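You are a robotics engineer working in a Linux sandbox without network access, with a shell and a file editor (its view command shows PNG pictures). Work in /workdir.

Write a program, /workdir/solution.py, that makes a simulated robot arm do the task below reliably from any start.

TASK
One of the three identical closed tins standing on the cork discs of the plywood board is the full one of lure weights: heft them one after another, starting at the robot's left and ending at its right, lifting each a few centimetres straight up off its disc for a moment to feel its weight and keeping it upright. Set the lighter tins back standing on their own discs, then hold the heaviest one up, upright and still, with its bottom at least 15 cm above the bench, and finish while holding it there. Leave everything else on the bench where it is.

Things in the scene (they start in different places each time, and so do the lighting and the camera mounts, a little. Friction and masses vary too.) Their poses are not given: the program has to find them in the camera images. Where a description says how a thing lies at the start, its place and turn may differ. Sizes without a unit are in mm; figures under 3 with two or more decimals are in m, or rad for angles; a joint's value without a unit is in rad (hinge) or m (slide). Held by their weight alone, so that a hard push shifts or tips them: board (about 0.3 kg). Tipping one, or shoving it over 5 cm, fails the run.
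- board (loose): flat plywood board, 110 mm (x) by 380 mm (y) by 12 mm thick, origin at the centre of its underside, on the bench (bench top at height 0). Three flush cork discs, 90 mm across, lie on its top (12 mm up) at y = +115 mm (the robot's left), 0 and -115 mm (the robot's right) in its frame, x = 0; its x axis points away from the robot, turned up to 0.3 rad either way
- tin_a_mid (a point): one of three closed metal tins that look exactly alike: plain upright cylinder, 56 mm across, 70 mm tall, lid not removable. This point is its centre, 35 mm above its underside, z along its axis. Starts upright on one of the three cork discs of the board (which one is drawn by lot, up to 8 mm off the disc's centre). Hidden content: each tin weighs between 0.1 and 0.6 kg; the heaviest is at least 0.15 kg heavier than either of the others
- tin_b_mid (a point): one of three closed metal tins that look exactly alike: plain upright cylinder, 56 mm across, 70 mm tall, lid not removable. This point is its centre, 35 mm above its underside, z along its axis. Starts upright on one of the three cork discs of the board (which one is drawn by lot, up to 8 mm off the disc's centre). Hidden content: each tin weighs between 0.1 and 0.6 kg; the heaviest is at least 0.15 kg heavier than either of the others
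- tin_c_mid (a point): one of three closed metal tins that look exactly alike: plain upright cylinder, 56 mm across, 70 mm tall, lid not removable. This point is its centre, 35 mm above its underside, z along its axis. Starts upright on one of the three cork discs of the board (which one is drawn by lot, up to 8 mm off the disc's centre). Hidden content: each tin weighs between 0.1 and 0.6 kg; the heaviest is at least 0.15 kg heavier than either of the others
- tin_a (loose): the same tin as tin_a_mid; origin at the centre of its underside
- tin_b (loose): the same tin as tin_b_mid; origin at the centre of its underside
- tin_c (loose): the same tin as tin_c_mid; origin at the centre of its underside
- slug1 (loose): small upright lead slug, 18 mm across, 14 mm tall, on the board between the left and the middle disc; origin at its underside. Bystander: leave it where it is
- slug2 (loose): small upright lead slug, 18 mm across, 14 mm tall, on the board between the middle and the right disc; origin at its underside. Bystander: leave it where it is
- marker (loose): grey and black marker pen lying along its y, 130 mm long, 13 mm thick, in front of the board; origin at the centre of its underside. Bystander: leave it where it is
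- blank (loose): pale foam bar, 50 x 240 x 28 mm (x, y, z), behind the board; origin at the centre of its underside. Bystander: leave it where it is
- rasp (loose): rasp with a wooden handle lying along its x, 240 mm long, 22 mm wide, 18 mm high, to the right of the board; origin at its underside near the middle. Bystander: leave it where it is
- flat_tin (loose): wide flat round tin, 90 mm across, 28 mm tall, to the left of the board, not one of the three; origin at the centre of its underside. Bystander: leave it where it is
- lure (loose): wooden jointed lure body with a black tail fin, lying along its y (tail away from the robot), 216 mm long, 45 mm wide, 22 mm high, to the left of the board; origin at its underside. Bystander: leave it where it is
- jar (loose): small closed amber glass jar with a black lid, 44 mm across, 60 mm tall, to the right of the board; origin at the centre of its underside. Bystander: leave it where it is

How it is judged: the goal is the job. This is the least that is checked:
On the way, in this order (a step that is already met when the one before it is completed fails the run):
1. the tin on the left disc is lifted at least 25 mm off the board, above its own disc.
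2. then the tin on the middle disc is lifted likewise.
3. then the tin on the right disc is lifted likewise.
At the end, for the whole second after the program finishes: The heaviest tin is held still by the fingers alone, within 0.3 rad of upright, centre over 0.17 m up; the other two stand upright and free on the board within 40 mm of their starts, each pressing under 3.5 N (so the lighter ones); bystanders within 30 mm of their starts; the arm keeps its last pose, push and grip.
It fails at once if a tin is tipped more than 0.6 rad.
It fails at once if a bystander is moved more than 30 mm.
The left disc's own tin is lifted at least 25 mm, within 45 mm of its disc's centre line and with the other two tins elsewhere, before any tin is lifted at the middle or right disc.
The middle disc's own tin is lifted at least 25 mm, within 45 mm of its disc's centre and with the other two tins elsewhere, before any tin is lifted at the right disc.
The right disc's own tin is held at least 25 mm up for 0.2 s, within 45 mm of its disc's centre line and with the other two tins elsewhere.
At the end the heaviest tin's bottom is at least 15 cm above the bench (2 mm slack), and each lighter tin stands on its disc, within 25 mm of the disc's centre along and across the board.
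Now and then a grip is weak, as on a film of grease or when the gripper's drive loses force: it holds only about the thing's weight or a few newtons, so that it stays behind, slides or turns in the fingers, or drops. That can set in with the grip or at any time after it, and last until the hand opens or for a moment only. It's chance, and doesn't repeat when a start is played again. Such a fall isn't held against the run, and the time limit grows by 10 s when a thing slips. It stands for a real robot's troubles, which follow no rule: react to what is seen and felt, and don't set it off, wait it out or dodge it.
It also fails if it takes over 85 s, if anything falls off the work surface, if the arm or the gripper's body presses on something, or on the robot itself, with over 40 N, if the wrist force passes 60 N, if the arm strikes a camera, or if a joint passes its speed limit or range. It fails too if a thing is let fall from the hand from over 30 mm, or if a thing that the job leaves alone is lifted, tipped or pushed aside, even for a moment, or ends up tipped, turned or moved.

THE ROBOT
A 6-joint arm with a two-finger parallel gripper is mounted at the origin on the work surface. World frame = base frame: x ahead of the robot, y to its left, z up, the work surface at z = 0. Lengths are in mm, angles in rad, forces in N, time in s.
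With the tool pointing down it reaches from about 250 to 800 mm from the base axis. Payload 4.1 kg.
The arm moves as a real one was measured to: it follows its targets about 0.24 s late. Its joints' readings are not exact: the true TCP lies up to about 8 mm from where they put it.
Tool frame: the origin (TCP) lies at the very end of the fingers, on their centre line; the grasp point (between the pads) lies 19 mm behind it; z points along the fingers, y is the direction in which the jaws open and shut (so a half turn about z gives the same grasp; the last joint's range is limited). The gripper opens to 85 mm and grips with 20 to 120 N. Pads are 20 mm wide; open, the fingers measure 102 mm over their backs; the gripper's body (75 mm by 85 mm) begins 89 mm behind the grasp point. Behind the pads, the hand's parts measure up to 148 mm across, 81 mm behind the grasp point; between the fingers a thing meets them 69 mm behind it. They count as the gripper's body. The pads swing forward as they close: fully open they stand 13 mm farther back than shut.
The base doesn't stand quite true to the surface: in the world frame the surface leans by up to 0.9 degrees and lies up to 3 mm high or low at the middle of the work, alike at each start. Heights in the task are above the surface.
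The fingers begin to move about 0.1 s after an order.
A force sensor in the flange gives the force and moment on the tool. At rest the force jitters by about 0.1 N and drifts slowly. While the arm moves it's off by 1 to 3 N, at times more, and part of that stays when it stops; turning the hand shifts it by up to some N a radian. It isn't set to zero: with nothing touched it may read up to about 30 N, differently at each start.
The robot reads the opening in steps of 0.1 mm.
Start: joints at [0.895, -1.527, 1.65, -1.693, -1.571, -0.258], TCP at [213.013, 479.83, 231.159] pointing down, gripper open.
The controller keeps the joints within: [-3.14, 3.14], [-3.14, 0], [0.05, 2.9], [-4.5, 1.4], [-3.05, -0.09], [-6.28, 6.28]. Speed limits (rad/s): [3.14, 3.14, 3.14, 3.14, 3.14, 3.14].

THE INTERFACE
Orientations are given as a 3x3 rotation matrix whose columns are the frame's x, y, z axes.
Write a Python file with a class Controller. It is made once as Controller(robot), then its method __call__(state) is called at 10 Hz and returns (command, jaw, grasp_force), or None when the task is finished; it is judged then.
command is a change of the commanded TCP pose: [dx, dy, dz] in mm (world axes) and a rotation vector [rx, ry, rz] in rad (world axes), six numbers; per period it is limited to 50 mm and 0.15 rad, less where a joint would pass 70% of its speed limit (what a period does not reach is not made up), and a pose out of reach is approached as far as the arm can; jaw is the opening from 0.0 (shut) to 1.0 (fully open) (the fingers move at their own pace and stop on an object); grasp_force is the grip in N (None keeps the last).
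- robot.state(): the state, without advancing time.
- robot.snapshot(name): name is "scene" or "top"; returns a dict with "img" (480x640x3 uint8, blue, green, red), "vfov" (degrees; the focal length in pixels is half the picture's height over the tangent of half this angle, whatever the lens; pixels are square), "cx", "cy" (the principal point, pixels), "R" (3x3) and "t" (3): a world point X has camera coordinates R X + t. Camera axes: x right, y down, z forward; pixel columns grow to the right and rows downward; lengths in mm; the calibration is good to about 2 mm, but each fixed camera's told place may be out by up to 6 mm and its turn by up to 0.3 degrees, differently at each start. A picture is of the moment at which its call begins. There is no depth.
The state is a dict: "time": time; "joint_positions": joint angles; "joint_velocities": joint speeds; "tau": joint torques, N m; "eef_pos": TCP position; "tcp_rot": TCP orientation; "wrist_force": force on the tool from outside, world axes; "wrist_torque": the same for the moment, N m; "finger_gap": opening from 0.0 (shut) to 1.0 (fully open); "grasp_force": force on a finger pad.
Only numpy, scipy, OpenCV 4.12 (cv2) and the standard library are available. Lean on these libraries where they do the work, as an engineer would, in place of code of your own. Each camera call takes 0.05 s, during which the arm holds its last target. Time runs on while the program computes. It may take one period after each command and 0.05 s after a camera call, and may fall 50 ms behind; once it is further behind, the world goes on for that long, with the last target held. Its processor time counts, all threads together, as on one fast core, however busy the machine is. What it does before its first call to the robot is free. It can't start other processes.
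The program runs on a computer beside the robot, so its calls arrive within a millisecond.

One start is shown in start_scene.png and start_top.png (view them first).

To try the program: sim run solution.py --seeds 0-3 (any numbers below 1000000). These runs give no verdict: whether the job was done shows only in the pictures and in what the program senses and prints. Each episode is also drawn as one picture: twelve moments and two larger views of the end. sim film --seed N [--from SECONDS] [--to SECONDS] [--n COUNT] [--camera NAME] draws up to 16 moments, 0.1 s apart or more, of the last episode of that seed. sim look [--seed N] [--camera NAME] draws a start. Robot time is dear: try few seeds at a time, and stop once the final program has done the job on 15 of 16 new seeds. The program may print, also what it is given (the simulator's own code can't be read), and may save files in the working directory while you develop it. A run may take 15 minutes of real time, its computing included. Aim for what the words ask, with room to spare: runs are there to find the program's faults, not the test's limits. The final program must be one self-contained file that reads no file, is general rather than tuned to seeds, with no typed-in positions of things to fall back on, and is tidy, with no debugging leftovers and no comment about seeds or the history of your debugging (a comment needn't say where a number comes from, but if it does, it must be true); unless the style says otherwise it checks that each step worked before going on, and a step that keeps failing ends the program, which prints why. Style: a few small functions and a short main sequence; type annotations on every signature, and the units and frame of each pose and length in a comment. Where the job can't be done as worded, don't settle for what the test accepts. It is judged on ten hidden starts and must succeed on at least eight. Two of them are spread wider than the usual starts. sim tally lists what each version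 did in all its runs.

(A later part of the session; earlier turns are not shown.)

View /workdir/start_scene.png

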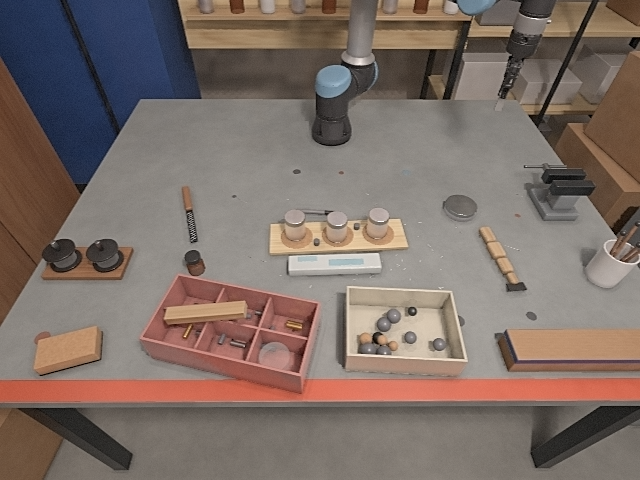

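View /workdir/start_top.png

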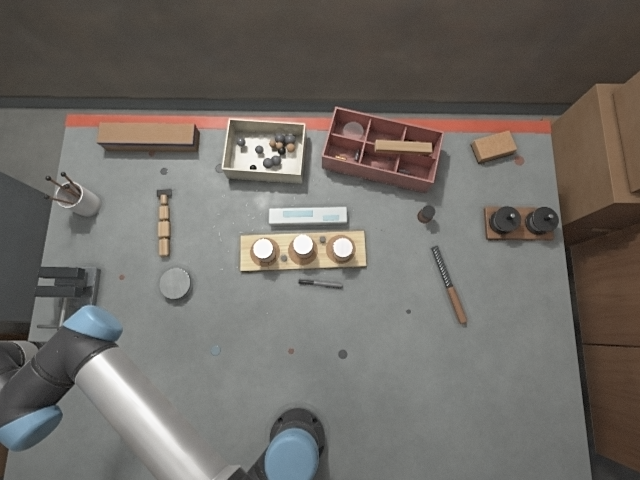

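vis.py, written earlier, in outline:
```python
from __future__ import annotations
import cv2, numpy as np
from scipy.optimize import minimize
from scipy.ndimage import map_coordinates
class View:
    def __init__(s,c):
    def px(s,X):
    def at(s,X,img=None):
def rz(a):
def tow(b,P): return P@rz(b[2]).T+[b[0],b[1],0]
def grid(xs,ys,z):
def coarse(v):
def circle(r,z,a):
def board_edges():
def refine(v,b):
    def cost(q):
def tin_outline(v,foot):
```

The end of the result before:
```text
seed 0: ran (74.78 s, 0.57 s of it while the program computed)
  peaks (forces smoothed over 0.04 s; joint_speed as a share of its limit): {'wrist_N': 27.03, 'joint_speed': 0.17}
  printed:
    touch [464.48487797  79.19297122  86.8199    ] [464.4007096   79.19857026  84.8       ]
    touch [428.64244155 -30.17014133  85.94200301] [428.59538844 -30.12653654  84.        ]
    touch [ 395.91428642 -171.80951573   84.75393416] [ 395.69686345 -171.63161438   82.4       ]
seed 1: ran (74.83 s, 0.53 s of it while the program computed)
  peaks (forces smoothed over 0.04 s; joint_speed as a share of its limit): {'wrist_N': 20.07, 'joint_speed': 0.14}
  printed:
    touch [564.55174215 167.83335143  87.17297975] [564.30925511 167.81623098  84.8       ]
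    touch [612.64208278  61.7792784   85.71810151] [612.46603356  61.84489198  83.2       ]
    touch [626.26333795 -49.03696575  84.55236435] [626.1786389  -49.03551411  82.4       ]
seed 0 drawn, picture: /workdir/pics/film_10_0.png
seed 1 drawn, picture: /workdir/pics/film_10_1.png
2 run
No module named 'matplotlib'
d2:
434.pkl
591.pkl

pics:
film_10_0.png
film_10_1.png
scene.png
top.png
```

```bash
cd /workdir; cat > an.py <<'E'
import pickle,glob,numpy as np,cv2,sys
from vis import *
np.set_printoptions(precision=2,suppress=True,linewidth=200)
rows=[];plots=[]
for f in sorted(glob.glob('d2/*.pkl')):
    log,sn,info=pickle.load(open(f,'rb'))
    T=[]
    for t,st,c in sn[1:8]+sn[15:22]:
        if t=='up' and T and len(T)%6==0: continue
        v=View(c['scene']); u=v.px(st['eef_pos']).astype(int)-[30,50]
        im=cv2.resize(v.img[u[1]:u[1]+85,u[0]:u[0]+60],None,fx=5,fy=5,interpolation=cv2.INTER_CUBIC)
        cv2.circle(im,tuple(((v.px(st['eef_pos'])-u+.5)*5).astype(int)),2,(0,0,255),-1); T.append(im)
    rows+=[np.hstack(T[:6]),np.hstack(T[6:12])]
    t=np.array([l[1]['time'] for l in log]);F=np.array([l[1]['wrist_force'] for l in log]);z=np.array([l[1]['eef_pos'][2] for l in log]);M=np.array([l[1]['wrist_torque'] for l in log])
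    im=np.full((700,1900,3),255,np.uint8)
    for k in range(-10,11): cv2.line(im,(0,350-30*k),(1900,350-30*k),(220,220,220))
    for y,c in[((F[:,0]-F[0,0]),(0,0,255)),((F[:,1]-F[0,1]),(0,180,0)),((F[:,2]-F[0,2]),(255,0,0)),(z/20,(0,0,0))]:
        cv2.polylines(im,[np.c_[t*25,350-30*y].astype(np.int32)],False,c)
    plots.append(im)
    if '434' in f:
      for l in log[50:265]: s=l[1];print(l[0],round(s['time'],1),round(l[2][2],1),round(s['eef_pos'][2],1),s['wrist_force']-F[0],(s['wrist_torque']-M[0])*100,round(s['finger_gap']*85,1),round(s['grasp_force'],1))
cv2.imwrite('pics/a.png',np.vstack(rows));cv2.imwrite('pics/b.png',np.vstack(plots))
E
python3 an.py
```

View /workdir/pics/a.png

View /workdir/pics/b.png

```text
touch 5.8 99.2 100.1 [ 5.4  -7.1   0.45] [-31.92  13.25   9.2 ] 0.0 0.0
touch 5.9 98.4 99.8 [ 5.45 -7.2   0.13] [-31.58  12.68   8.85] 0.0 0.0
touch 6.0 97.6 99.2 [ 5.44 -7.13  0.29] [-32.36  12.26   8.9 ] 0.0 0.0
touch 6.1 96.8 98.6 [ 5.3  -6.74  0.02] [-31.43  12.99   8.81] 0.0 0.0
touch 6.2 96.0 97.8 [ 5.4  -6.69 -0.05] [-31.13  13.27   9.06] 0.0 0.0
touch 6.3 95.2 97.1 [ 5.48 -6.8  -0.21] [-31.52  12.07   9.44] 0.0 0.0
touch 6.4 94.4 96.3 [ 6.08 -6.52 -0.55] [-30.35  12.13   8.22] 0.0 0.0
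touch 6.5 93.6 95.5 [ 5.27 -6.22  0.47] [-30.24  12.28   9.37] 0.0 0.0
touch 6.6 92.8 94.7 [ 5.18 -6.81 -0.08] [-31.24  12.64   9.04] 0.0 0.0
touch 6.7 92.0 93.9 [ 5.22 -6.48  0.42] [-29.97  13.34   8.88] 0.0 0.0
touch 6.8 91.2 93.1 [ 5.12 -6.76 -0.  ] [-30.7   13.84   9.16] 0.0 0.0
touch 6.9 90.4 92.3 [ 4.94 -6.54 -0.05] [-29.06  14.2    9.43] 0.0 0.0
touch 7.0 89.6 91.5 [ 4.94 -6.33  0.23] [-29.95  15.13   9.39] 0.0 0.0
touch 7.1 88.8 90.7 [ 5.01 -6.59  0.05] [-30.59  14.74  10.1 ] 0.0 0.0
touch 7.2 88.0 89.9 [ 4.78 -6.13  0.02] [-30.13  13.69   9.68] 0.0 0.0
touch 7.3 87.2 89.1 [ 5.58 -6.42 -0.43] [-29.93  13.28   9.21] 0.0 0.0
touch 7.4 86.4 88.3 [ 5.98 -6.76 -0.15] [-31.21  13.19   9.05] 0.0 0.0
touch 7.5 85.6 87.5 [ 5.78 -6.96 -0.49] [-32.43  11.41   8.52] 0.0 0.0
touch 7.6 84.8 86.8 [ 2.63 -6.11  9.98] [-18.45 114.1    9.11] 0.0 5.1
touch 7.7 86.8 86.7 [ 0.89 -6.19 17.92] [-16.28 169.5    9.01] 0.0 9.0
touch 7.8 88.8 86.8 [ 5.01 -6.37  7.27] [-29.65  44.05   8.31] 0.0 3.8
touch 7.9 88.8 87.1 [ 6.05 -6.19 -0.43] [-30.79  11.39   8.24] 0.0 0.0
touch 8.0 88.8 87.9 [ 5.52 -6.9  -0.4 ] [-31.64  11.33   9.13] 0.0 0.0
touch 8.1 88.8 88.4 [ 6.2  -6.21 -0.23] [-31.29  10.5    8.61] 0.0 0.0
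touch 8.2 88.8 88.6 [ 6.01 -6.38 -0.15] [-31.19  11.25   8.38] 0.0 0.0
open 8.4 90.4 88.8 [ 5.85 -6.71 -0.75] [-31.3   11.75   8.96] 0.0 0.0
open 8.5 93.8 89.4 [ 5.65 -6.91 -0.  ] [-31.5   11.77   8.11] 13.3 0.0
open 8.6 97.3 91.0 [ 5.48 -6.94 -0.73] [-31.13  14.12   8.85] 28.2 0.0
open 8.7 98.8 93.5 [ 5.23 -7.21 -0.75] [-32.36  13.51   8.83] 43.2 0.0
open 8.8 98.8 95.9 [ 6.44 -6.96 -0.57] [-32.02  13.51   9.1 ] 58.1 0.0
open 8.9 98.8 97.4 [ 5.21 -6.91 -0.77] [-30.98  14.27   8.82] 73.0 0.0
open 9.0 98.8 98.2 [ 5.32 -7.59 -0.33] [-33.62  13.85   9.3 ] 84.9 0.0
open 9.1 98.8 98.5 [ 4.98 -7.29 -0.37] [-33.39  15.28   9.54] 85.0 0.0
open 9.2 98.8 98.7 [ 4.88 -7.22 -0.24] [-33.94  14.92   8.58] 85.0 0.0
open 9.3 98.8 98.8 [ 4.96 -6.89 -0.08] [-33.1   15.07   8.97] 85.0 0.0
open 9.4 98.8 98.8 [ 5.24 -7.04 -0.29] [-32.86  14.18   8.84] 85.0 0.0
open 9.5 98.8 98.8 [ 5.24 -7.01 -0.37] [-32.74  14.63   9.27] 85.0 0.0
down 9.7 97.8 98.8 [ 4.76 -7.58 -0.28] [-33.52  14.35   9.09] 85.0 0.0
down 9.8 94.8 98.4 [ 4.88 -7.5  -0.  ] [-34.02  14.01   9.65] 85.0 0.0
down 9.9 90.4 97.1 [ 5.12 -7.04  0.23] [-33.08  13.72   8.88] 85.0 0.0
down 10.0 84.8 94.5 [ 4.44 -7.42  0.51] [-34.64  13.48   9.16] 85.0 0.0
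down 10.1 78.5 90.6 [ 5.04 -6.27  0.27] [-30.65  13.55   8.63] 85.0 0.0
down 10.2 71.8 85.6 [ 5.72 -6.78  0.07] [-32.66  12.3    8.77] 85.0 0.0
down 10.3 65.1 79.9 [ 5.09 -7.96  0.21] [-33.9   12.67   8.33] 85.0 0.0
down 10.4 58.8 73.6 [ 5.33 -6.88  0.2 ] [-29.34  13.25   9.03] 85.0 0.0
down 10.5 53.3 67.3 [ 5.87 -6.53  0.18] [-29.37  12.35   8.8 ] 85.0 0.0
down 10.6 48.8 61.2 [ 5.04 -7.16  0.52] [-31.47  12.08   9.01] 85.0 0.0
down 10.7 45.9 55.7 [ 5.56 -7.2   0.63] [-32.49  12.93   8.94] 85.0 0.0
down 10.8 44.8 51.3 [ 4.7  -7.01  0.46] [-30.65  14.67   8.97] 85.0 0.0
down 10.9 44.8 48.2 [ 4.97 -6.78  0.25] [-30.66  14.38   9.68] 85.0 0.0
down 11.0 44.8 46.4 [ 5.51 -7.18 -0.25] [-30.66  12.04   9.24] 85.0 0.0
down 11.1 44.8 45.6 [ 5.   -6.69 -0.64] [-31.24  13.47   8.37] 85.0 0.0
down 11.2 44.8 45.2 [ 4.78 -7.13 -0.7 ] [-32.8   13.59   9.1 ] 85.0 0.0
down 11.3 44.8 45.0 [ 4.54 -6.99 -0.62] [-33.07  15.45   9.42] 85.0 0.0
down 11.4 44.8 44.9 [ 4.79 -7.38 -0.8 ] [-32.24  15.24   9.55] 85.0 0.0
down 11.5 44.8 44.9 [ 4.97 -6.99 -0.83] [-32.74  14.72   8.73] 85.0 0.0
down 11.6 44.8 44.9 [ 4.79 -7.05 -0.42] [-32.59  14.99   9.34] 85.0 0.0
close 11.8 44.8 44.8 [ 5.19 -6.84 -0.39] [-32.64  15.07   9.07] 85.0 0.0
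close 11.9 44.8 44.8 [ 4.92 -7.12 -0.83] [-32.24  14.37   9.29] 71.7 0.0
close 12.0 44.8 44.8 [ 6.47 -1.09  2.37] [139.5  -27.99  10.01] 56.7 2.1
close 12.1 44.8 45.3 [ 4.37 -7.12  6.79] [-31.97  33.19   9.74] 53.7 42.4
close 12.2 44.8 45.3 [ 4.48 -7.66  6.72] [-32.35  31.43   9.8 ] 53.7 42.4
close 12.3 44.8 45.3 [ 4.61 -7.74  6.55] [-32.01  31.96  10.44] 53.7 42.4
close 12.4 44.8 45.3 [ 4.42 -7.14  6.28] [-31.67  31.52  10.  ] 53.7 42.4
close 12.5 44.8 45.3 [ 4.29 -7.23  7.05] [-31.9   31.65  10.38] 53.7 42.4
close 12.6 44.8 45.3 [ 4.53 -7.45  7.01] [-31.45  31.6   10.54] 53.7 42.4
close 12.7 44.8 45.3 [ 4.49 -7.35  6.63] [-31.98  30.95  10.67] 53.7 42.4
close 12.8 44.8 45.3 [ 4.21 -7.38  6.66] [-32.59  31.35   9.95] 53.7 42.4
close 12.9 44.8 45.3 [ 4.34 -7.04  6.78] [-32.56  32.03   9.91] 53.7 42.4
lift 13.1 46.1 45.3 [ 5.63 -7.37  4.34] [-33.53   5.64  10.34] 53.7 42.4
lift 13.2 49.5 45.5 [ 5.03 -7.01 -2.88] [-31.87  14.03   9.15] 53.7 42.4
lift 13.3 54.5 46.7 [ 4.9  -7.43 -3.86] [-34.41  15.95   8.4 ] 53.7 42.4
lift 13.4 60.7 49.6 [ 5.09 -6.56 -3.28] [-31.11  16.29   8.89] 53.7 42.4
lift 13.5 67.3 54.0 [ 4.37 -6.66 -2.88] [-30.58  16.86   9.56] 53.7 42.4
lift 13.6 74.0 59.4 [ 5.49 -7.4  -3.39] [-32.17  14.39   8.92] 53.7 42.4
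lift 13.7 80.1 65.5 [ 5.42 -6.78 -2.77] [-32.03  14.91   8.92] 53.7 42.4
lift 13.8 85.1 71.6 [ 5.33 -6.86 -2.3 ] [-30.74  13.46   8.95] 53.7 42.4
lift 13.9 88.6 77.5 [ 4.63 -6.01 -2.35] [-28.81  15.45   9.64] 53.7 42.4
lift 14.0 89.8 82.4 [ 3.89 -6.66 -1.23] [-29.78  17.33  10.  ] 53.7 42.4
lift 14.1 89.8 85.9 [ 5.38 -6.47 -2.51] [-30.45  15.65   9.46] 53.7 42.4
lift 14.2 89.8 87.9 [ 5.   -6.42 -2.53] [-31.12  14.78   9.45] 53.7 42.4
lift 14.3 89.8 88.8 [ 5.07 -6.9  -2.64] [-30.69  15.79   8.96] 53.7 42.4
lift 14.4 89.8 89.3 [ 4.99 -6.88 -2.51] [-31.33  16.1    9.59] 53.7 42.4
lift 14.5 89.8 89.5 [ 5.21 -7.1  -2.68] [-32.17  15.31   9.57] 53.7 42.4
lift 14.6 89.8 89.6 [ 5.16 -7.1  -2.52] [-32.43  15.75   9.01] 53.7 42.4
lift 14.7 89.8 89.6 [ 5.16 -7.07 -3.  ] [-32.43  15.47   9.46] 53.7 42.4
lift 14.8 89.8 89.7 [ 5.29 -7.1  -3.03] [-32.15  15.55   9.44] 53.7 42.4
lift 14.9 89.8 89.7 [ 5.12 -7.02 -2.86] [-32.49  14.82   8.89] 53.7 42.4
lift 15.0 89.8 89.7 [ 5.14 -7.01 -2.89] [-32.25  16.2    8.72] 53.7 42.4
lift 15.1 89.8 89.7 [ 5.13 -7.11 -2.81] [-32.29  15.7    8.76] 53.7 42.4
lift 15.2 89.8 89.6 [ 5.12 -7.01 -2.62] [-32.19  16.21   8.93] 53.7 42.4
lower 15.4 88.8 89.7 [ 5.16 -7.12 -2.92] [-32.63  15.6    8.78] 53.7 42.4
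lower 15.5 86.2 89.3 [ 4.93 -7.24 -2.95] [-32.63  16.19   9.95] 53.7 42.4
lower 15.6 82.3 88.1 [ 5.16 -7.74 -2.02] [-33.76  14.76   8.54] 53.7 42.4
lower 15.7 77.5 85.8 [ 6.43 -6.9  -2.39] [-30.77  13.22   7.75] 53.7 42.4
lower 15.8 72.3 82.4 [ 5.44 -6.31 -2.77] [-30.35  14.84   9.17] 53.7 42.4
lower 15.9 67.1 78.1 [ 5.14 -6.58 -1.94] [-29.09  15.58   9.54] 53.7 42.4
lower 16.0 62.4 73.4 [ 5.22 -5.86 -2.41] [-29.48  13.68   9.02] 53.7 42.4
lower 16.1 58.5 68.6 [ 5.53 -6.83 -1.94] [-30.39  13.68   8.34] 53.7 42.4
lower 16.2 55.8 64.2 [ 5.27 -6.89 -2.35] [-30.78  13.81   9.  ] 53.7 42.4
lower 16.3 54.8 60.3 [ 5.39 -6.99 -2.12] [-29.88  13.57   8.62] 53.7 42.4
lower 16.4 54.8 57.6 [ 4.37 -7.38 -2.45] [-30.72  16.66   9.42] 53.7 42.4
lower 16.5 54.8 56.0 [ 5.48 -6.39 -2.53] [-30.8   13.26   8.62] 53.7 42.4
lower 16.6 54.8 55.3 [ 5.51 -6.67 -2.6 ] [-30.75  12.69   8.08] 53.7 42.4
lower 16.7 54.8 55.0 [ 5.47 -6.52 -2.36] [-29.3   14.11   8.96] 53.7 42.4
lower 16.8 54.8 54.8 [ 5.36 -6.51 -2.49] [-29.81  14.38   9.02] 53.7 42.4
lower 16.9 54.8 54.7 [ 5.48 -6.3  -2.67] [-30.14  14.     9.16] 53.7 42.4
lower 17.0 54.8 54.7 [ 5.35 -6.7  -2.57] [-30.44  13.37   9.1 ] 53.7 42.4
lower 17.1 54.8 54.7 [ 5.22 -6.2  -2.75] [-30.52  14.     8.4 ] 53.7 42.4
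lower 17.2 54.8 54.7 [ 5.49 -6.5  -2.6 ] [-30.84  14.04   9.54] 53.7 42.4
lower 17.3 54.8 54.7 [ 5.48 -6.38 -2.71] [-30.76  14.47   8.38] 53.7 42.4
lift 17.4 55.8 54.7 [ 5.6  -6.81 -2.7 ] [-29.98  13.83   8.96] 53.7 42.4
lift 17.5 58.5 55.0 [ 5.3  -6.56 -3.06] [-32.77  15.07   9.01] 53.7 42.4
lift 17.6 62.4 56.2 [ 4.72 -6.97 -3.77] [-32.85  15.63   9.01] 53.7 42.4
lift 17.7 67.1 58.6 [ 4.53 -6.84 -3.66] [-32.99  16.59   9.05] 53.7 42.4
lift 17.8 72.3 61.9 [ 4.98 -6.13 -3.25] [-29.36  16.19   9.61] 53.7 42.4
lift 17.9 77.5 66.2 [ 5.41 -6.4  -3.73] [-30.96  15.93   9.31] 53.7 42.4
lift 18.0 82.3 70.9 [ 4.92 -6.6  -2.11] [-32.32  14.83   8.88] 53.7 42.4
lift 18.1 86.2 75.7 [ 5.67 -6.07 -2.47] [-29.68  13.53   9.22] 53.7 42.4
lift 18.2 88.8 80.2 [ 5.56 -6.86 -3.64] [-31.36  14.89   8.71] 53.7 42.4
lift 18.3 89.8 84.0 [ 5.23 -7.11 -2.99] [-32.48  14.18   8.81] 53.7 42.4
lift 18.4 89.8 86.7 [ 5.22 -6.99 -2.22] [-33.42  15.29   8.92] 53.7 42.4
lift 18.5 89.8 88.3 [ 5.71 -7.25 -2.43] [-32.2   13.78   8.53] 53.7 42.4
lift 18.6 89.8 89.0 [ 5.39 -7.12 -1.88] [-31.47  13.42   8.65] 53.7 42.4
lift 18.7 89.8 89.4 [ 5.54 -6.93 -2.52] [-31.5   14.85   8.73] 53.7 42.4
lift 18.8 89.8 89.5 [ 5.04 -7.02 -2.87] [-32.03  14.94   9.19] 53.7 42.4
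lift 18.9 89.8 89.6 [ 5.14 -7.13 -2.88] [-32.7   14.53   8.87] 53.7 42.4
lift 19.0 89.8 89.6 [ 5.02 -7.31 -2.87] [-32.32  14.6    8.74] 53.7 42.4
lift 19.1 89.8 89.6 [ 5.56 -7.55 -2.75] [-32.14  14.17   9.14] 53.7 42.4
lift 19.2 89.8 89.6 [ 5.45 -6.84 -2.83] [-32.55  14.37   8.5 ] 53.7 42.4
lift 19.3 89.8 89.6 [ 5.28 -7.04 -2.66] [-31.46  14.28   8.6 ] 53.7 42.4
lift 19.4 89.8 89.6 [ 5.21 -6.98 -2.86] [-32.08  14.84   8.64] 53.7 42.4
lift 19.5 89.8 89.7 [ 5.37 -7.12 -3.19] [-32.34  14.24   9.29] 53.7 42.4
lower 19.7 88.8 89.6 [ 5.37 -7.3  -2.9 ] [-32.37  14.23   9.05] 53.7 42.4
lower 19.8 86.2 89.3 [ 5.2  -7.07 -2.49] [-31.18  14.15   8.84] 53.7 42.4
lower 19.9 82.3 88.1 [ 4.69 -7.19 -2.66] [-30.93  15.53   9.21] 53.7 42.4
lower 20.0 77.5 85.8 [ 5.23 -7.32 -2.01] [-30.6   14.98   9.22] 53.7 42.4
lower 20.1 72.3 82.4 [ 5.77 -6.08 -2.28] [-28.29  13.7    9.  ] 53.7 42.4
lower 20.2 67.1 78.1 [ 5.81 -7.04 -1.47] [-30.19  13.94   8.96] 53.7 42.4
lower 20.3 62.4 73.4 [ 5.52 -7.71 -2.7 ] [-32.22  13.99   8.31] 53.7 42.4
lower 20.4 58.5 68.6 [ 5.47 -7.62 -2.32] [-33.13  14.86   8.97] 53.7 42.4
lower 20.5 55.8 64.2 [ 5.99 -6.82 -2.33] [-31.33  11.24   7.86] 53.7 42.4
lower 20.6 54.8 60.3 [ 5.77 -6.81 -2.38] [-29.84  14.43   9.05] 53.7 42.4
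lower 20.7 54.8 57.6 [ 5.86 -6.78 -2.96] [-31.    13.23   8.79] 53.7 42.4
lower 20.8 54.8 56.0 [ 5.15 -6.72 -2.16] [-29.18  14.04   8.71] 53.7 42.4
lower 20.9 54.8 55.3 [ 5.36 -7.09 -1.87] [-30.24  14.26   9.13] 53.7 42.4
lower 21.0 54.8 54.9 [ 5.22 -6.76 -2.38] [-30.1   14.75   8.93] 53.7 42.4
lower 21.1 54.8 54.8 [ 5.37 -6.65 -2.38] [-30.12  14.59   9.31] 53.7 42.4
lower 21.2 54.8 54.7 [ 4.81 -6.75 -1.9 ] [-30.1   14.61   8.8 ] 53.7 42.4
lower 21.3 54.8 54.7 [ 5.22 -6.49 -1.87] [-30.64  15.28   9.58] 53.7 42.4
lower 21.4 54.8 54.7 [ 5.04 -6.81 -1.5 ] [-29.54  14.86   9.73] 53.7 42.4
lower 21.5 54.8 54.7 [ 5.05 -6.5  -1.81] [-29.33  14.74   9.51] 53.7 42.4
lower 21.6 54.8 54.7 [ 5.32 -6.56 -1.91] [-29.93  15.44  10.11] 53.7 42.4
set 21.7 54.0 54.7 [ 5.05 -6.83 -2.22] [-29.65  14.84   8.62] 53.7 42.4
set 21.8 53.2 54.4 [ 5.3  -6.48 -2.05] [-29.33  13.78   9.46] 53.7 42.4
set 21.9 52.4 53.9 [ 5.11 -6.98 -2.29] [-29.72  14.98   9.49] 53.7 42.4
set 22.0 51.6 53.2 [ 5.04 -6.51 -1.54] [-29.02  14.39  10.62] 53.7 42.4
set 22.1 50.8 52.5 [ 5.01 -6.65 -1.82] [-29.59  14.71   9.78] 53.7 42.4
set 22.2 50.0 51.7 [ 4.93 -6.76 -1.91] [-31.03  14.21   8.74] 53.7 42.4
set 22.3 49.2 50.9 [ 4.83 -6.59 -2.27] [-29.45  16.1    9.09] 53.7 42.4
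set 22.4 48.4 50.1 [ 5.53 -6.06 -2.03] [-29.22  14.83   9.47] 53.7 42.4
set 22.5 47.6 49.3 [ 5.85 -6.45 -2.15] [-29.39  13.58   8.46] 53.7 42.4
set 22.6 46.8 48.5 [ 5.19 -6.37 -2.  ] [-30.07  13.55   9.77] 53.7 42.4
set 22.7 46.0 47.7 [ 5.29 -7.45 -2.55] [-31.3   13.94   9.25] 53.7 42.4
set 22.8 45.2 46.9 [ 5.59 -6.96 -2.76] [-31.09  13.49   8.01] 53.7 42.4
set 22.9 44.4 46.1 [ 5.31 -5.9  -2.2 ] [-28.76  13.99   9.3 ] 53.7 42.4
set 23.0 43.6 45.4 [ 4.26 -6.59  4.87] [-28.31  46.01   9.72] 53.7 42.9
rel 23.1 43.6 45.2 [ 1.12 -7.42 16.78] [-24.18 137.86   9.58] 53.7 43.8
rel 23.2 43.6 44.2 [ 4.88 -6.83 -0.05] [-32.06  14.32   8.69] 67.2 0.0
rel 23.3 43.6 43.9 [ 4.99 -6.42 -0.12] [-30.8   15.14   9.62] 82.1 0.0
rel 23.4 43.6 43.8 [ 5.04 -6.43 -0.23] [-31.17  14.29   8.42] 85.0 0.0
rel 23.5 43.6 43.7 [ 5.16 -6.99 -0.01] [-30.99  14.06   9.22] 85.0 0.0
rel 23.6 43.6 43.6 [ 5.05 -6.6   0.16] [-30.96  14.25   9.73] 85.0 0.0
rel 23.7 43.6 43.7 [ 4.97 -7.04  0.3 ] [-31.09  14.17   9.19] 85.0 0.0
rel 23.8 43.6 43.6 [ 5.14 -6.66  0.15] [-30.33  14.17   9.04] 85.0 0.0
rel 23.9 43.6 43.6 [ 5.09 -6.68  1.03] [-31.57  14.48   9.14] 85.0 0.0
rel 24.0 43.6 43.6 [ 4.92 -6.92 -0.04] [-30.74  14.28   9.55] 85.0 0.0
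away 24.1 45.2 43.7 [ 5.33 -6.52 -0.6 ] [-31.35  14.37   8.82] 85.0 0.0
away 24.2 49.6 44.3 [ 5.17 -6.68 -0.14] [-31.64  12.9    8.96] 85.0 0.0
away 24.3 56.3 46.2 [ 5.76 -7.08 -0.49] [-31.89  11.74   9.15] 85.0 0.0
away 24.4 64.7 50.1 [ 5.36 -6.89 -0.32] [-32.98  11.56   8.29] 85.0 0.0
away 24.5 74.2 56.0 [ 4.39 -6.84 -0.72] [-31.    15.22   9.51] 85.0 0.0
away 24.6 84.3 63.4 [ 6.08 -6.51 -0.59] [-29.99  11.67   9.5 ] 85.0 0.0
away 24.7 94.4 72.2 [ 4.74 -6.38 -0.24] [-30.32  15.74   9.36] 85.0 0.0
away 24.8 103.9 81.6 [ 4.81 -6.56 -0.48] [-29.91  12.72   9.73] 85.0 0.0
away 24.9 112.3 91.2 [ 4.65 -6.39 -0.43] [-32.09  14.78   9.62] 85.0 0.0
away 25.0 119.0 100.3 [ 5.56 -7.36 -0.69] [-32.84  12.85   8.5 ] 85.0 0.0
away 25.1 123.4 108.6 [ 5.55 -6.64 -0.75] [-30.62  14.2   10.02] 85.0 0.0
away 25.2 125.0 115.3 [ 4.96 -7.27 -0.49] [-32.42  15.01   8.9 ] 85.0 0.0
away 25.3 125.0 120.0 [ 5.22 -7.17  0.17] [-32.49  13.65   9.22] 85.0 0.0
away 25.4 125.0 122.6 [ 5.51 -6.96 -0.15] [-32.56  12.63   8.32] 85.0 0.0
away 25.5 125.0 123.9 [ 5.75 -6.55 -0.52] [-31.25  13.66   8.54] 85.0 0.0
away 25.6 125.0 124.6 [ 5.39 -6.92 -0.07] [-32.89  13.03   8.97] 85.0 0.0
away 25.7 125.0 124.8 [ 5.44 -6.9  -0.04] [-31.41  12.04   9.39] 85.0 0.0
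away 25.8 125.0 124.9 [ 5.51 -6.68  0.22] [-31.34  13.81   9.21] 85.0 0.0
away 25.9 125.0 125.0 [ 5.26 -6.54  0.48] [-31.11  13.32   9.23] 85.0 0.0
away 26.0 125.0 125.0 [ 4.97 -6.96  0.3 ] [-32.09  12.48   8.75] 85.0 0.0
go 26.1 125.0 125.0 [ 5.65 -6.97  0.08] [-30.19  12.03   8.95] 85.0 0.0
go 26.2 125.0 125.0 [ 5.47 -6.66 -0.59] [-29.16  11.42   9.12] 71.7 0.0
go 26.3 125.0 125.0 [ 4.93 -6.49 -0.75] [-26.15  11.38   9.01] 56.7 0.0
go 26.4 125.0 125.0 [ 5.78 -7.18  0.  ] [-27.07  12.14   8.92] 41.8 0.0
go 26.5 125.0 125.0 [ 5.2  -6.81 -0.27] [-27.73  13.25   9.51] 26.9 0.0
go 26.6 125.0 125.1 [ 5.61 -6.74 -0.13] [-28.22  12.57   8.88] 11.9 0.0
go 26.7 125.0 125.1 [ 5.11 -5.65 -0.29] [-29.34  12.67  10.02] 0.2 0.0
go 26.8 125.0 125.1 [ 4.93 -6.95 -0.36] [-31.84  12.47   8.66] 0.0 0.0
go 26.9 125.0 125.1 [ 4.65 -6.62 -0.22] [-32.61  14.05   8.68] 0.0 0.0
go 27.0 125.0 125.1 [ 4.77 -6.9   0.16] [-32.86  14.65   9.22] 0.0 0.0
go 27.1 125.0 125.1 [ 6.18 -6.88 -0.28] [-35.19  13.95   9.34] 0.0 0.0
go 27.2 125.0 125.1 [ 5.13 -6.67  0.19] [-33.99  15.06   9.41] 0.0 0.0
go 27.3 125.0 125.1 [ 6.02 -7.   -0.74] [-36.05  13.68   8.98] 0.0 0.0
go 27.4 125.0 125.0 [ 5.61 -6.9  -0.46] [-35.54  13.51   8.13] 0.0 0.0
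go 27.5 125.0 125.0 [ 4.97 -6.09  0.25] [-32.36  13.5    8.77] 0.0 0.0
go 27.6 125.0 125.0 [ 5.34 -6.11  0.27] [-31.09  14.1    9.54] 0.0 0.0
go 27.7 125.0 125.0 [ 5.19 -6.02 -0.15] [-30.4   13.53   9.7 ] 0.0 0.0
go 27.8 125.0 125.0 [ 5.09 -6.43 -0.22] [-30.9   14.68   9.24] 0.0 0.0
```

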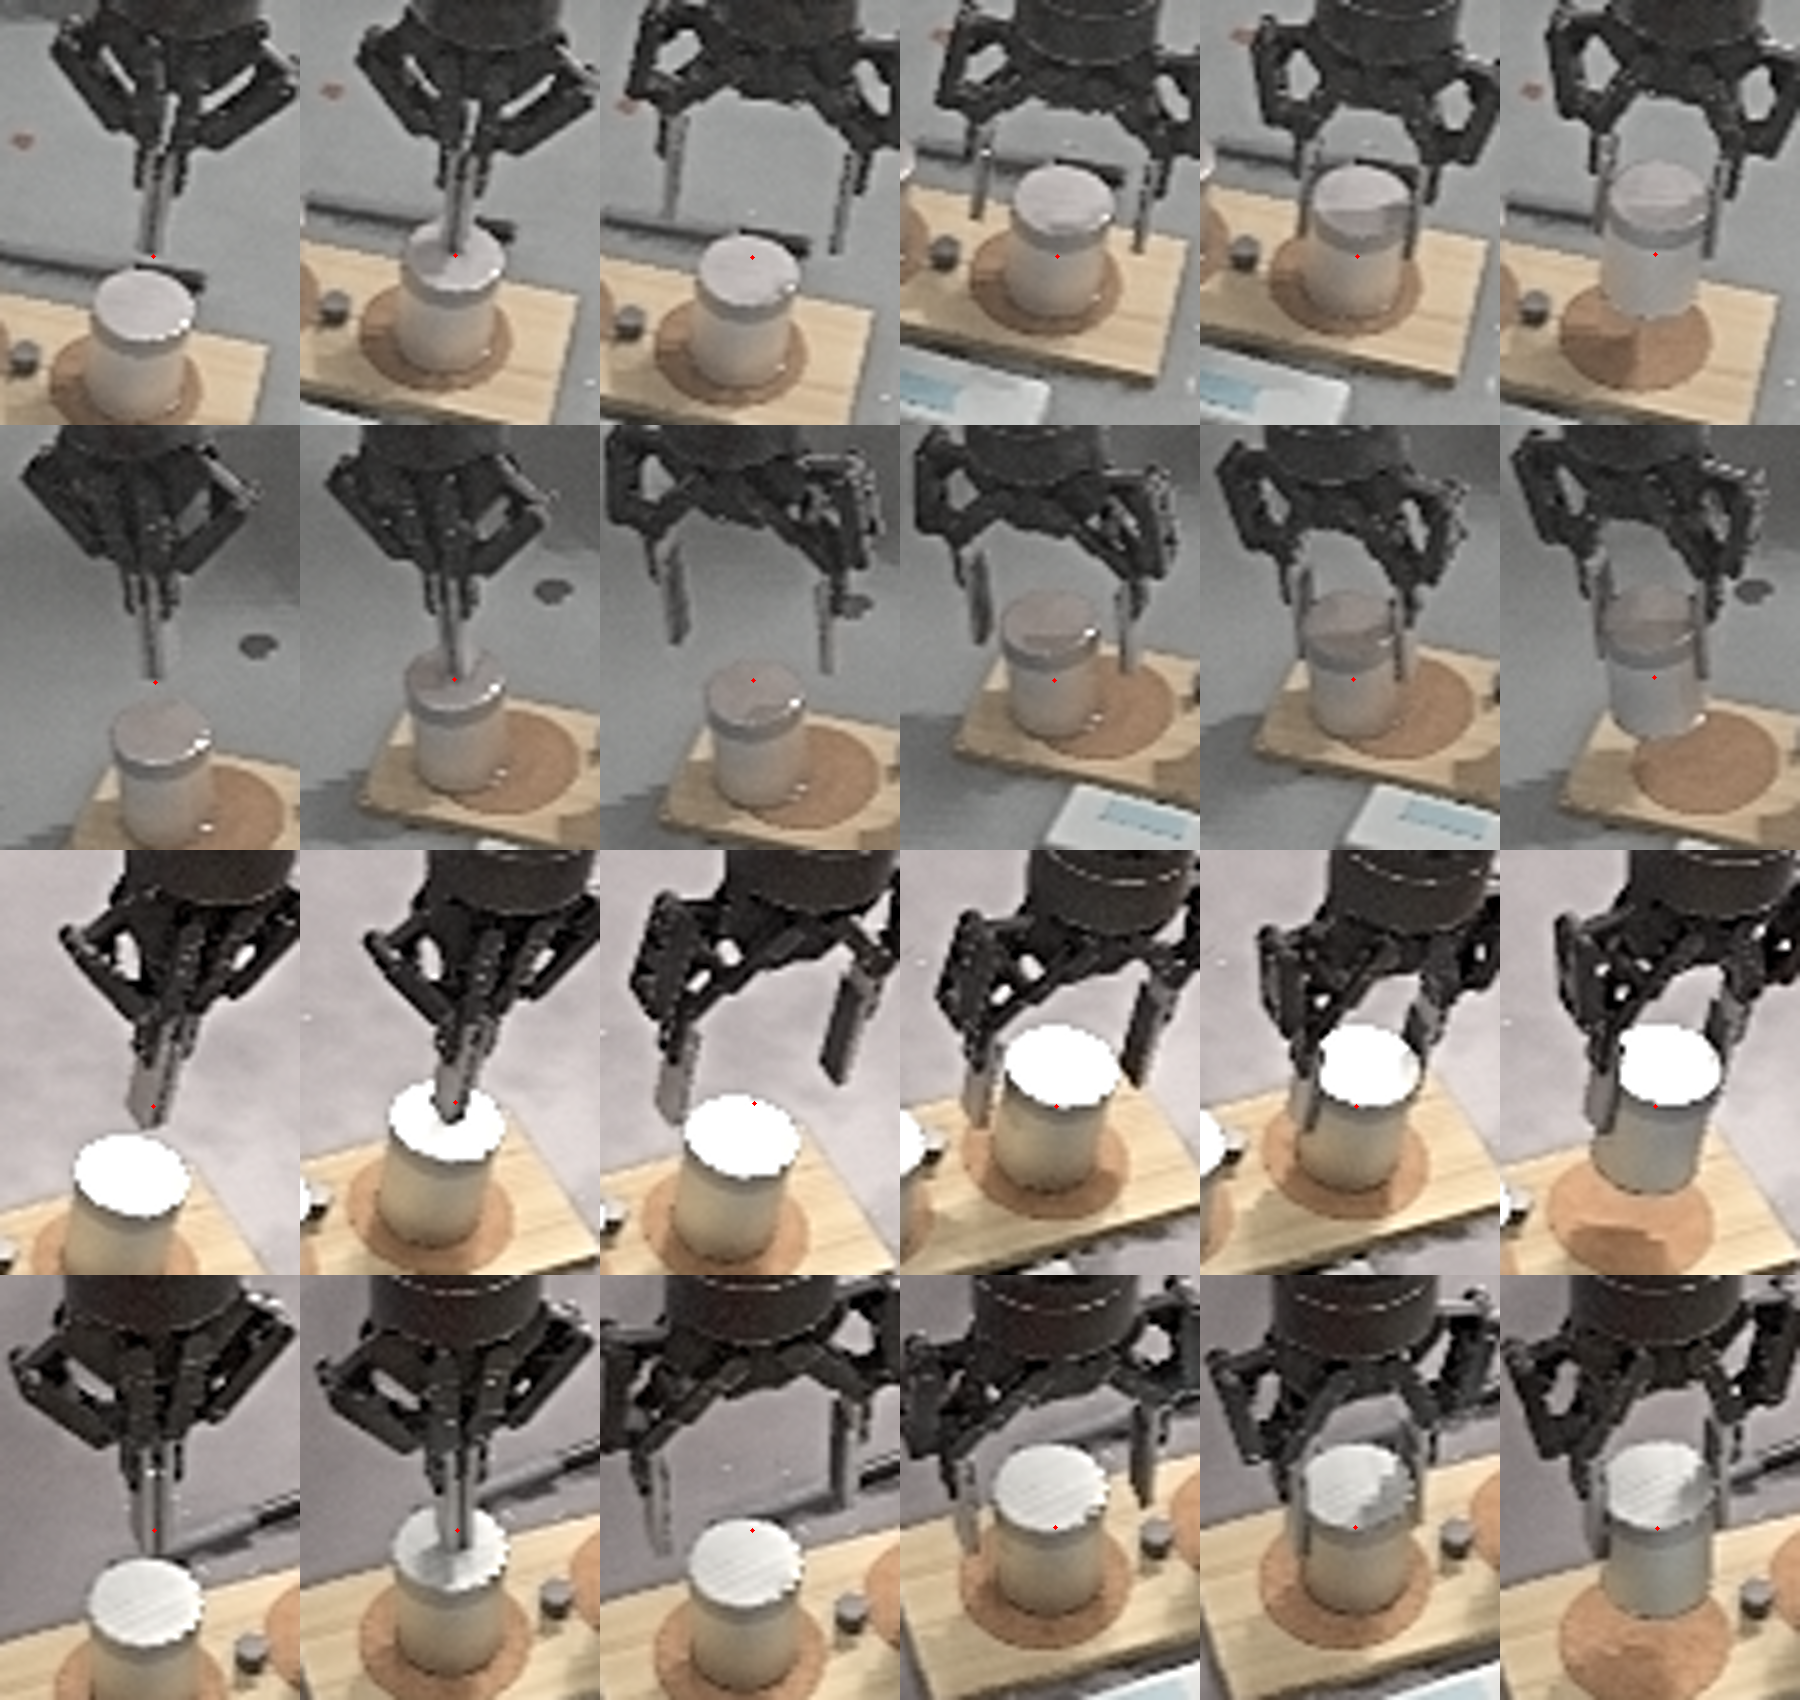

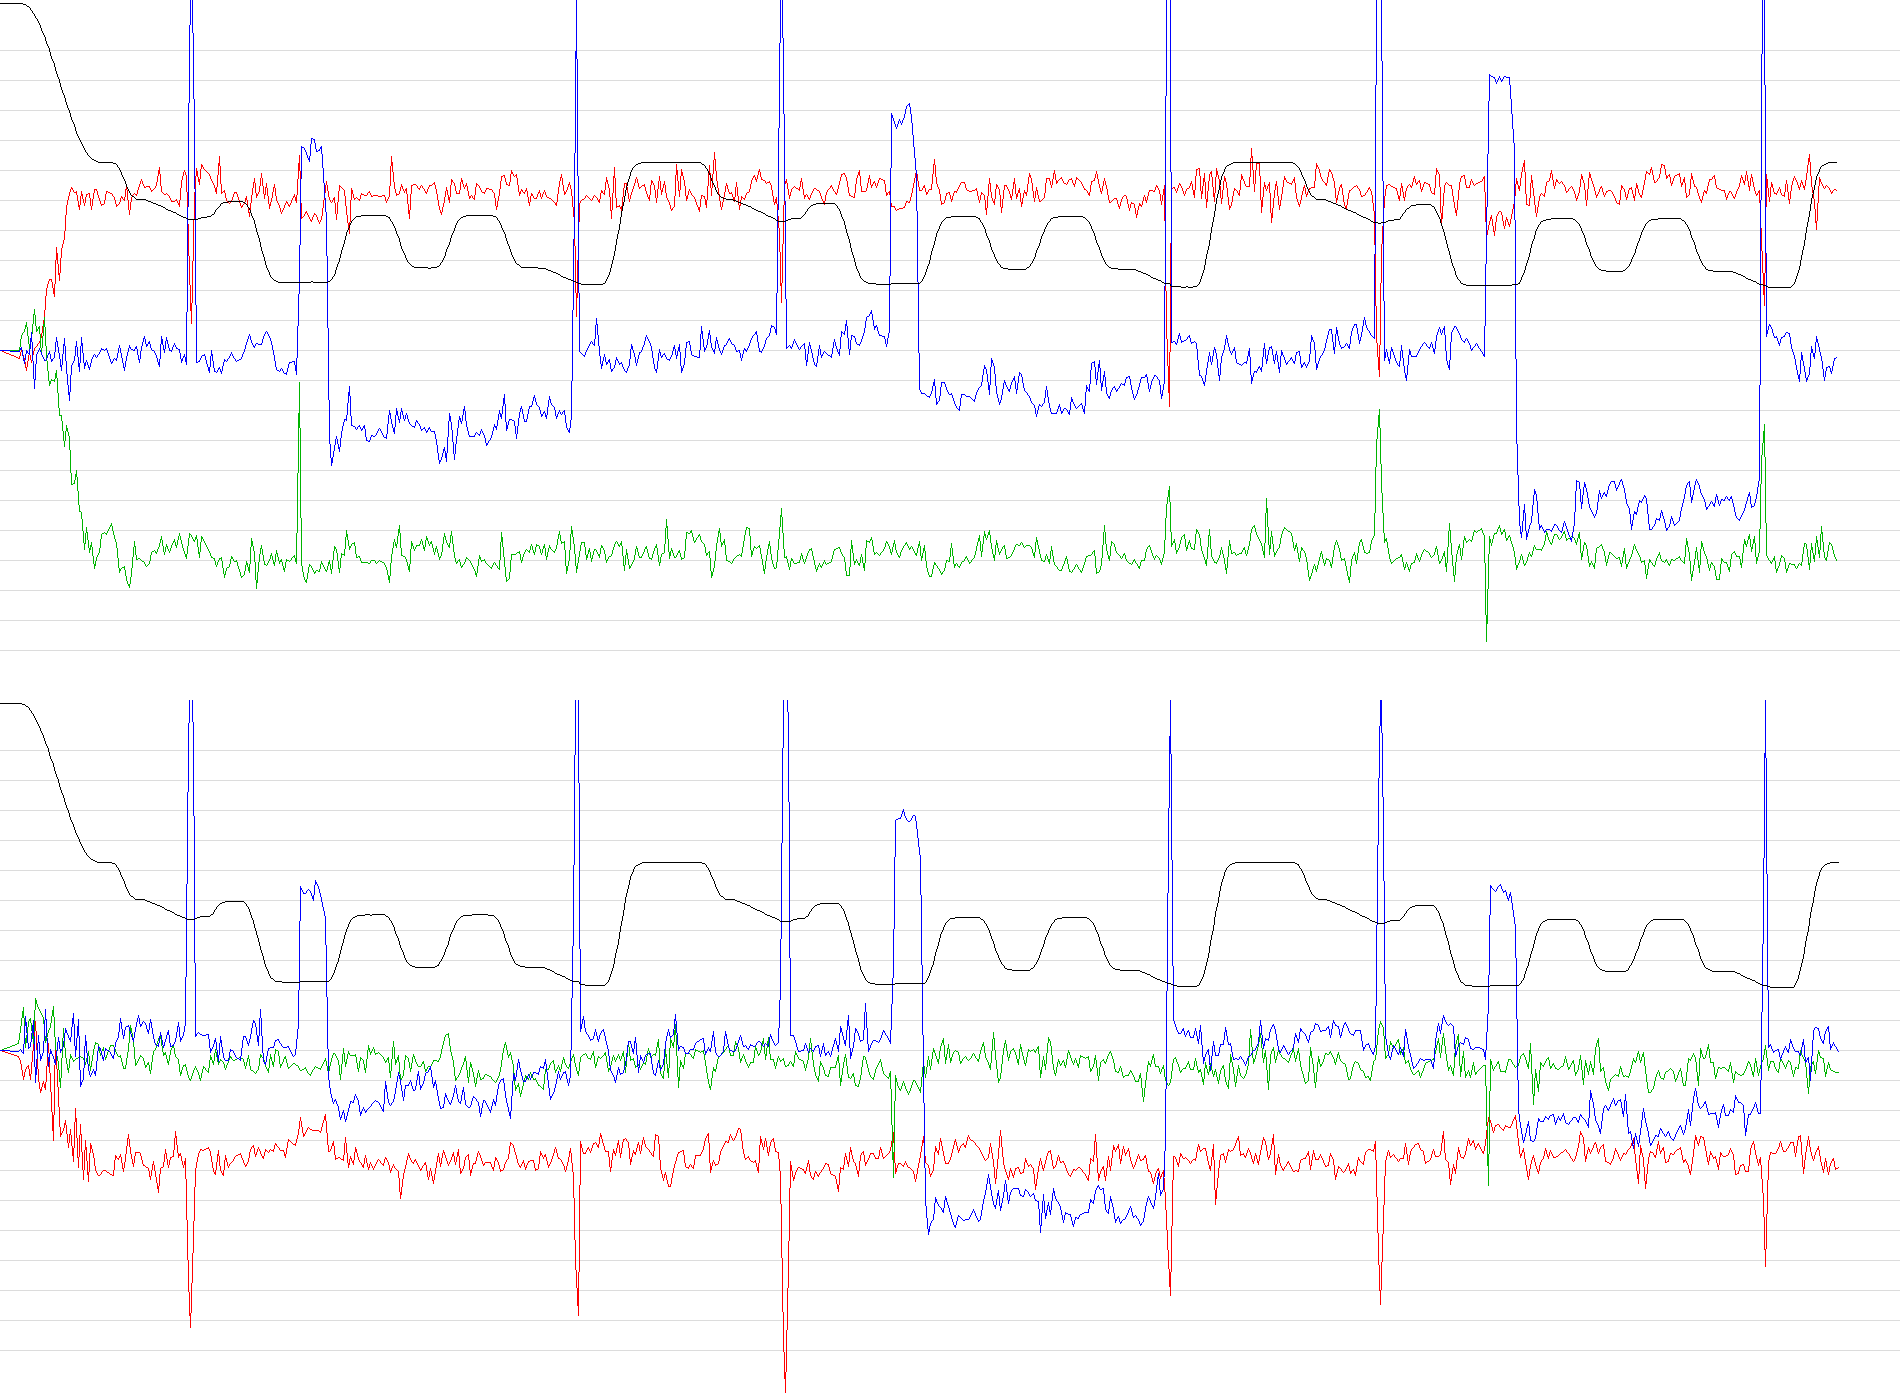

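```bash
cd /workdir; cat > an2.py <<'E'
import pickle,glob,numpy as np,cv2,sys
from vis import *
from scipy.ndimage import maximum_filter
np.set_printoptions(precision=2,suppress=True,linewidth=220)
for f in sorted(glob.glob('d2/*.pkl')):
    log,sn,(B,tins)=pickle.load(open(f,'rb'))
    M=np.array([l[1]['wrist_torque'] for l in log]);tag=[l[0] for l in log];gf=np.array([l[1]['grasp_force'] for l in log])
    r=np.array([M[i]-np.median(M[i-8:i-1],0) for i in range(60,len(M)) if tag[i] in('touch','down','away','lower') and abs(gf[i]-gf[i-8:i]).max()<.5 and tag[i-8]==tag[i]])
    print('torque',r.std(0)*100,abs(r).max(0)*100,len(r))
    k=-1
    for t,st,c in sn:
        if t=='closed': k+=1; p0=st['eef_pos']
        if t in('closed','up'):
            v=View(c['scene']); foot=tow(B['scene'],tins[k])+st['eef_pos']-p0
            dz=np.arange(-50,12,1.); dy=np.arange(-8,9,2.)
            G=foot+np.stack(np.broadcast_arrays(0*dz[:,None],dy[None],dz[:,None]),-1)
            S=tin_score(v,G); s=S.max(1); pk=np.flatnonzero(s==maximum_filter(s,9)); pk=pk[np.argsort(-s[pk])][:3]
            print(t,[(dz[i].item(),dy[S[i].argmax()].item(),round(float(s[i]),2)) for i in pk])
for f in sorted(glob.glob('data/*.pkl')):
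    d=pickle.load(open(f,'rb'));V={n:View(d[n]) for n in('top','scene')};B={n:refine(v,coarse(v)[1])[0] for n,v in V.items()}
    o=[]
    for y in DY:
        G=grid(np.arange(-57,58.,1.5),y+np.arange(-57,58.,1.5),BZ)
        S=sum(tin_score(V[n],tow(B[n],G)) for n in V)/2
        far=np.linalg.norm(G-G.reshape(-1,3)[S.argmax()],axis=-1)>10
        o+=[S.max(),S[far].max()]
    print(np.array(o))
E
python3 an2.py
```

```text
torque [1.11 1.14 0.51] [4.14 3.8  1.6 ] 176
closed [(-1.0, -2.0, 0.5), (-16.0, -2.0, 0.34), (-30.0, 6.0, 0.28)]
up [(-2.0, -2.0, 0.39), (-15.0, -2.0, 0.29), (-32.0, 6.0, 0.21)]
up [(-2.0, -2.0, 0.39), (-15.0, -2.0, 0.29), (11.0, -2.0, 0.26)]
closed [(-2.0, 0.0, 0.29), (-18.0, -6.0, 0.27), (-32.0, 8.0, 0.26)]
up [(-2.0, 0.0, 0.3), (-16.0, -2.0, 0.25), (-24.0, 4.0, 0.2)]
up [(-3.0, -2.0, 0.3), (-16.0, -2.0, 0.25), (-33.0, -2.0, 0.18)]
closed [(-2.0, 2.0, 0.29), (11.0, 4.0, 0.27), (-22.0, -4.0, 0.27)]
up [(0.0, 2.0, 0.3), (-15.0, 0.0, 0.26), (-25.0, 0.0, 0.22)]
up [(0.0, 2.0, 0.29), (-15.0, 0.0, 0.26), (-25.0, 0.0, 0.23)]
torque [0.39 0.68 0.64] [1.22 2.1  1.87] 176
closed [(-1.0, 2.0, 0.69), (-23.0, 4.0, 0.4), (-50.0, 4.0, 0.34)]
up [(-2.0, 2.0, 0.74), (-50.0, 2.0, 0.31)]
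up [(-2.0, 2.0, 0.74), (-35.0, 4.0, 0.31), (-50.0, 2.0, 0.31)]
closed [(0.0, 2.0, 0.72), (-43.0, 2.0, 0.33)]
up [(0.0, 2.0, 0.71), (-30.0, 8.0, 0.33), (-42.0, 8.0, 0.33)]
up [(0.0, 2.0, 0.71), (-30.0, 8.0, 0.33), (-42.0, 8.0, 0.32)]
closed [(-1.0, 4.0, 0.58), (-27.0, 4.0, 0.32), (-49.0, 2.0, 0.29)]
up [(-2.0, 2.0, 0.55), (-17.0, 8.0, 0.32), (-32.0, 4.0, 0.3)]
up [(-2.0, 2.0, 0.55), (-17.0, 8.0, 0.32), (-32.0, 4.0, 0.3)]
[0.48 0.31 0.45 0.3  0.4  0.26]
[0.56 0.3  0.6  0.32 0.6  0.33]
[0.41 0.33 0.5  0.32 0.41 0.29]
[0.61 0.33 0.54 0.27 0.49 0.26]
[0.56 0.31 0.51 0.32 0.49 0.31]
[0.64 0.32 0.67 0.38 0.66 0.37]
[0.53 0.21 0.61 0.34 0.64 0.35]
[0.54 0.32 0.57 0.3  0.51 0.36]
```

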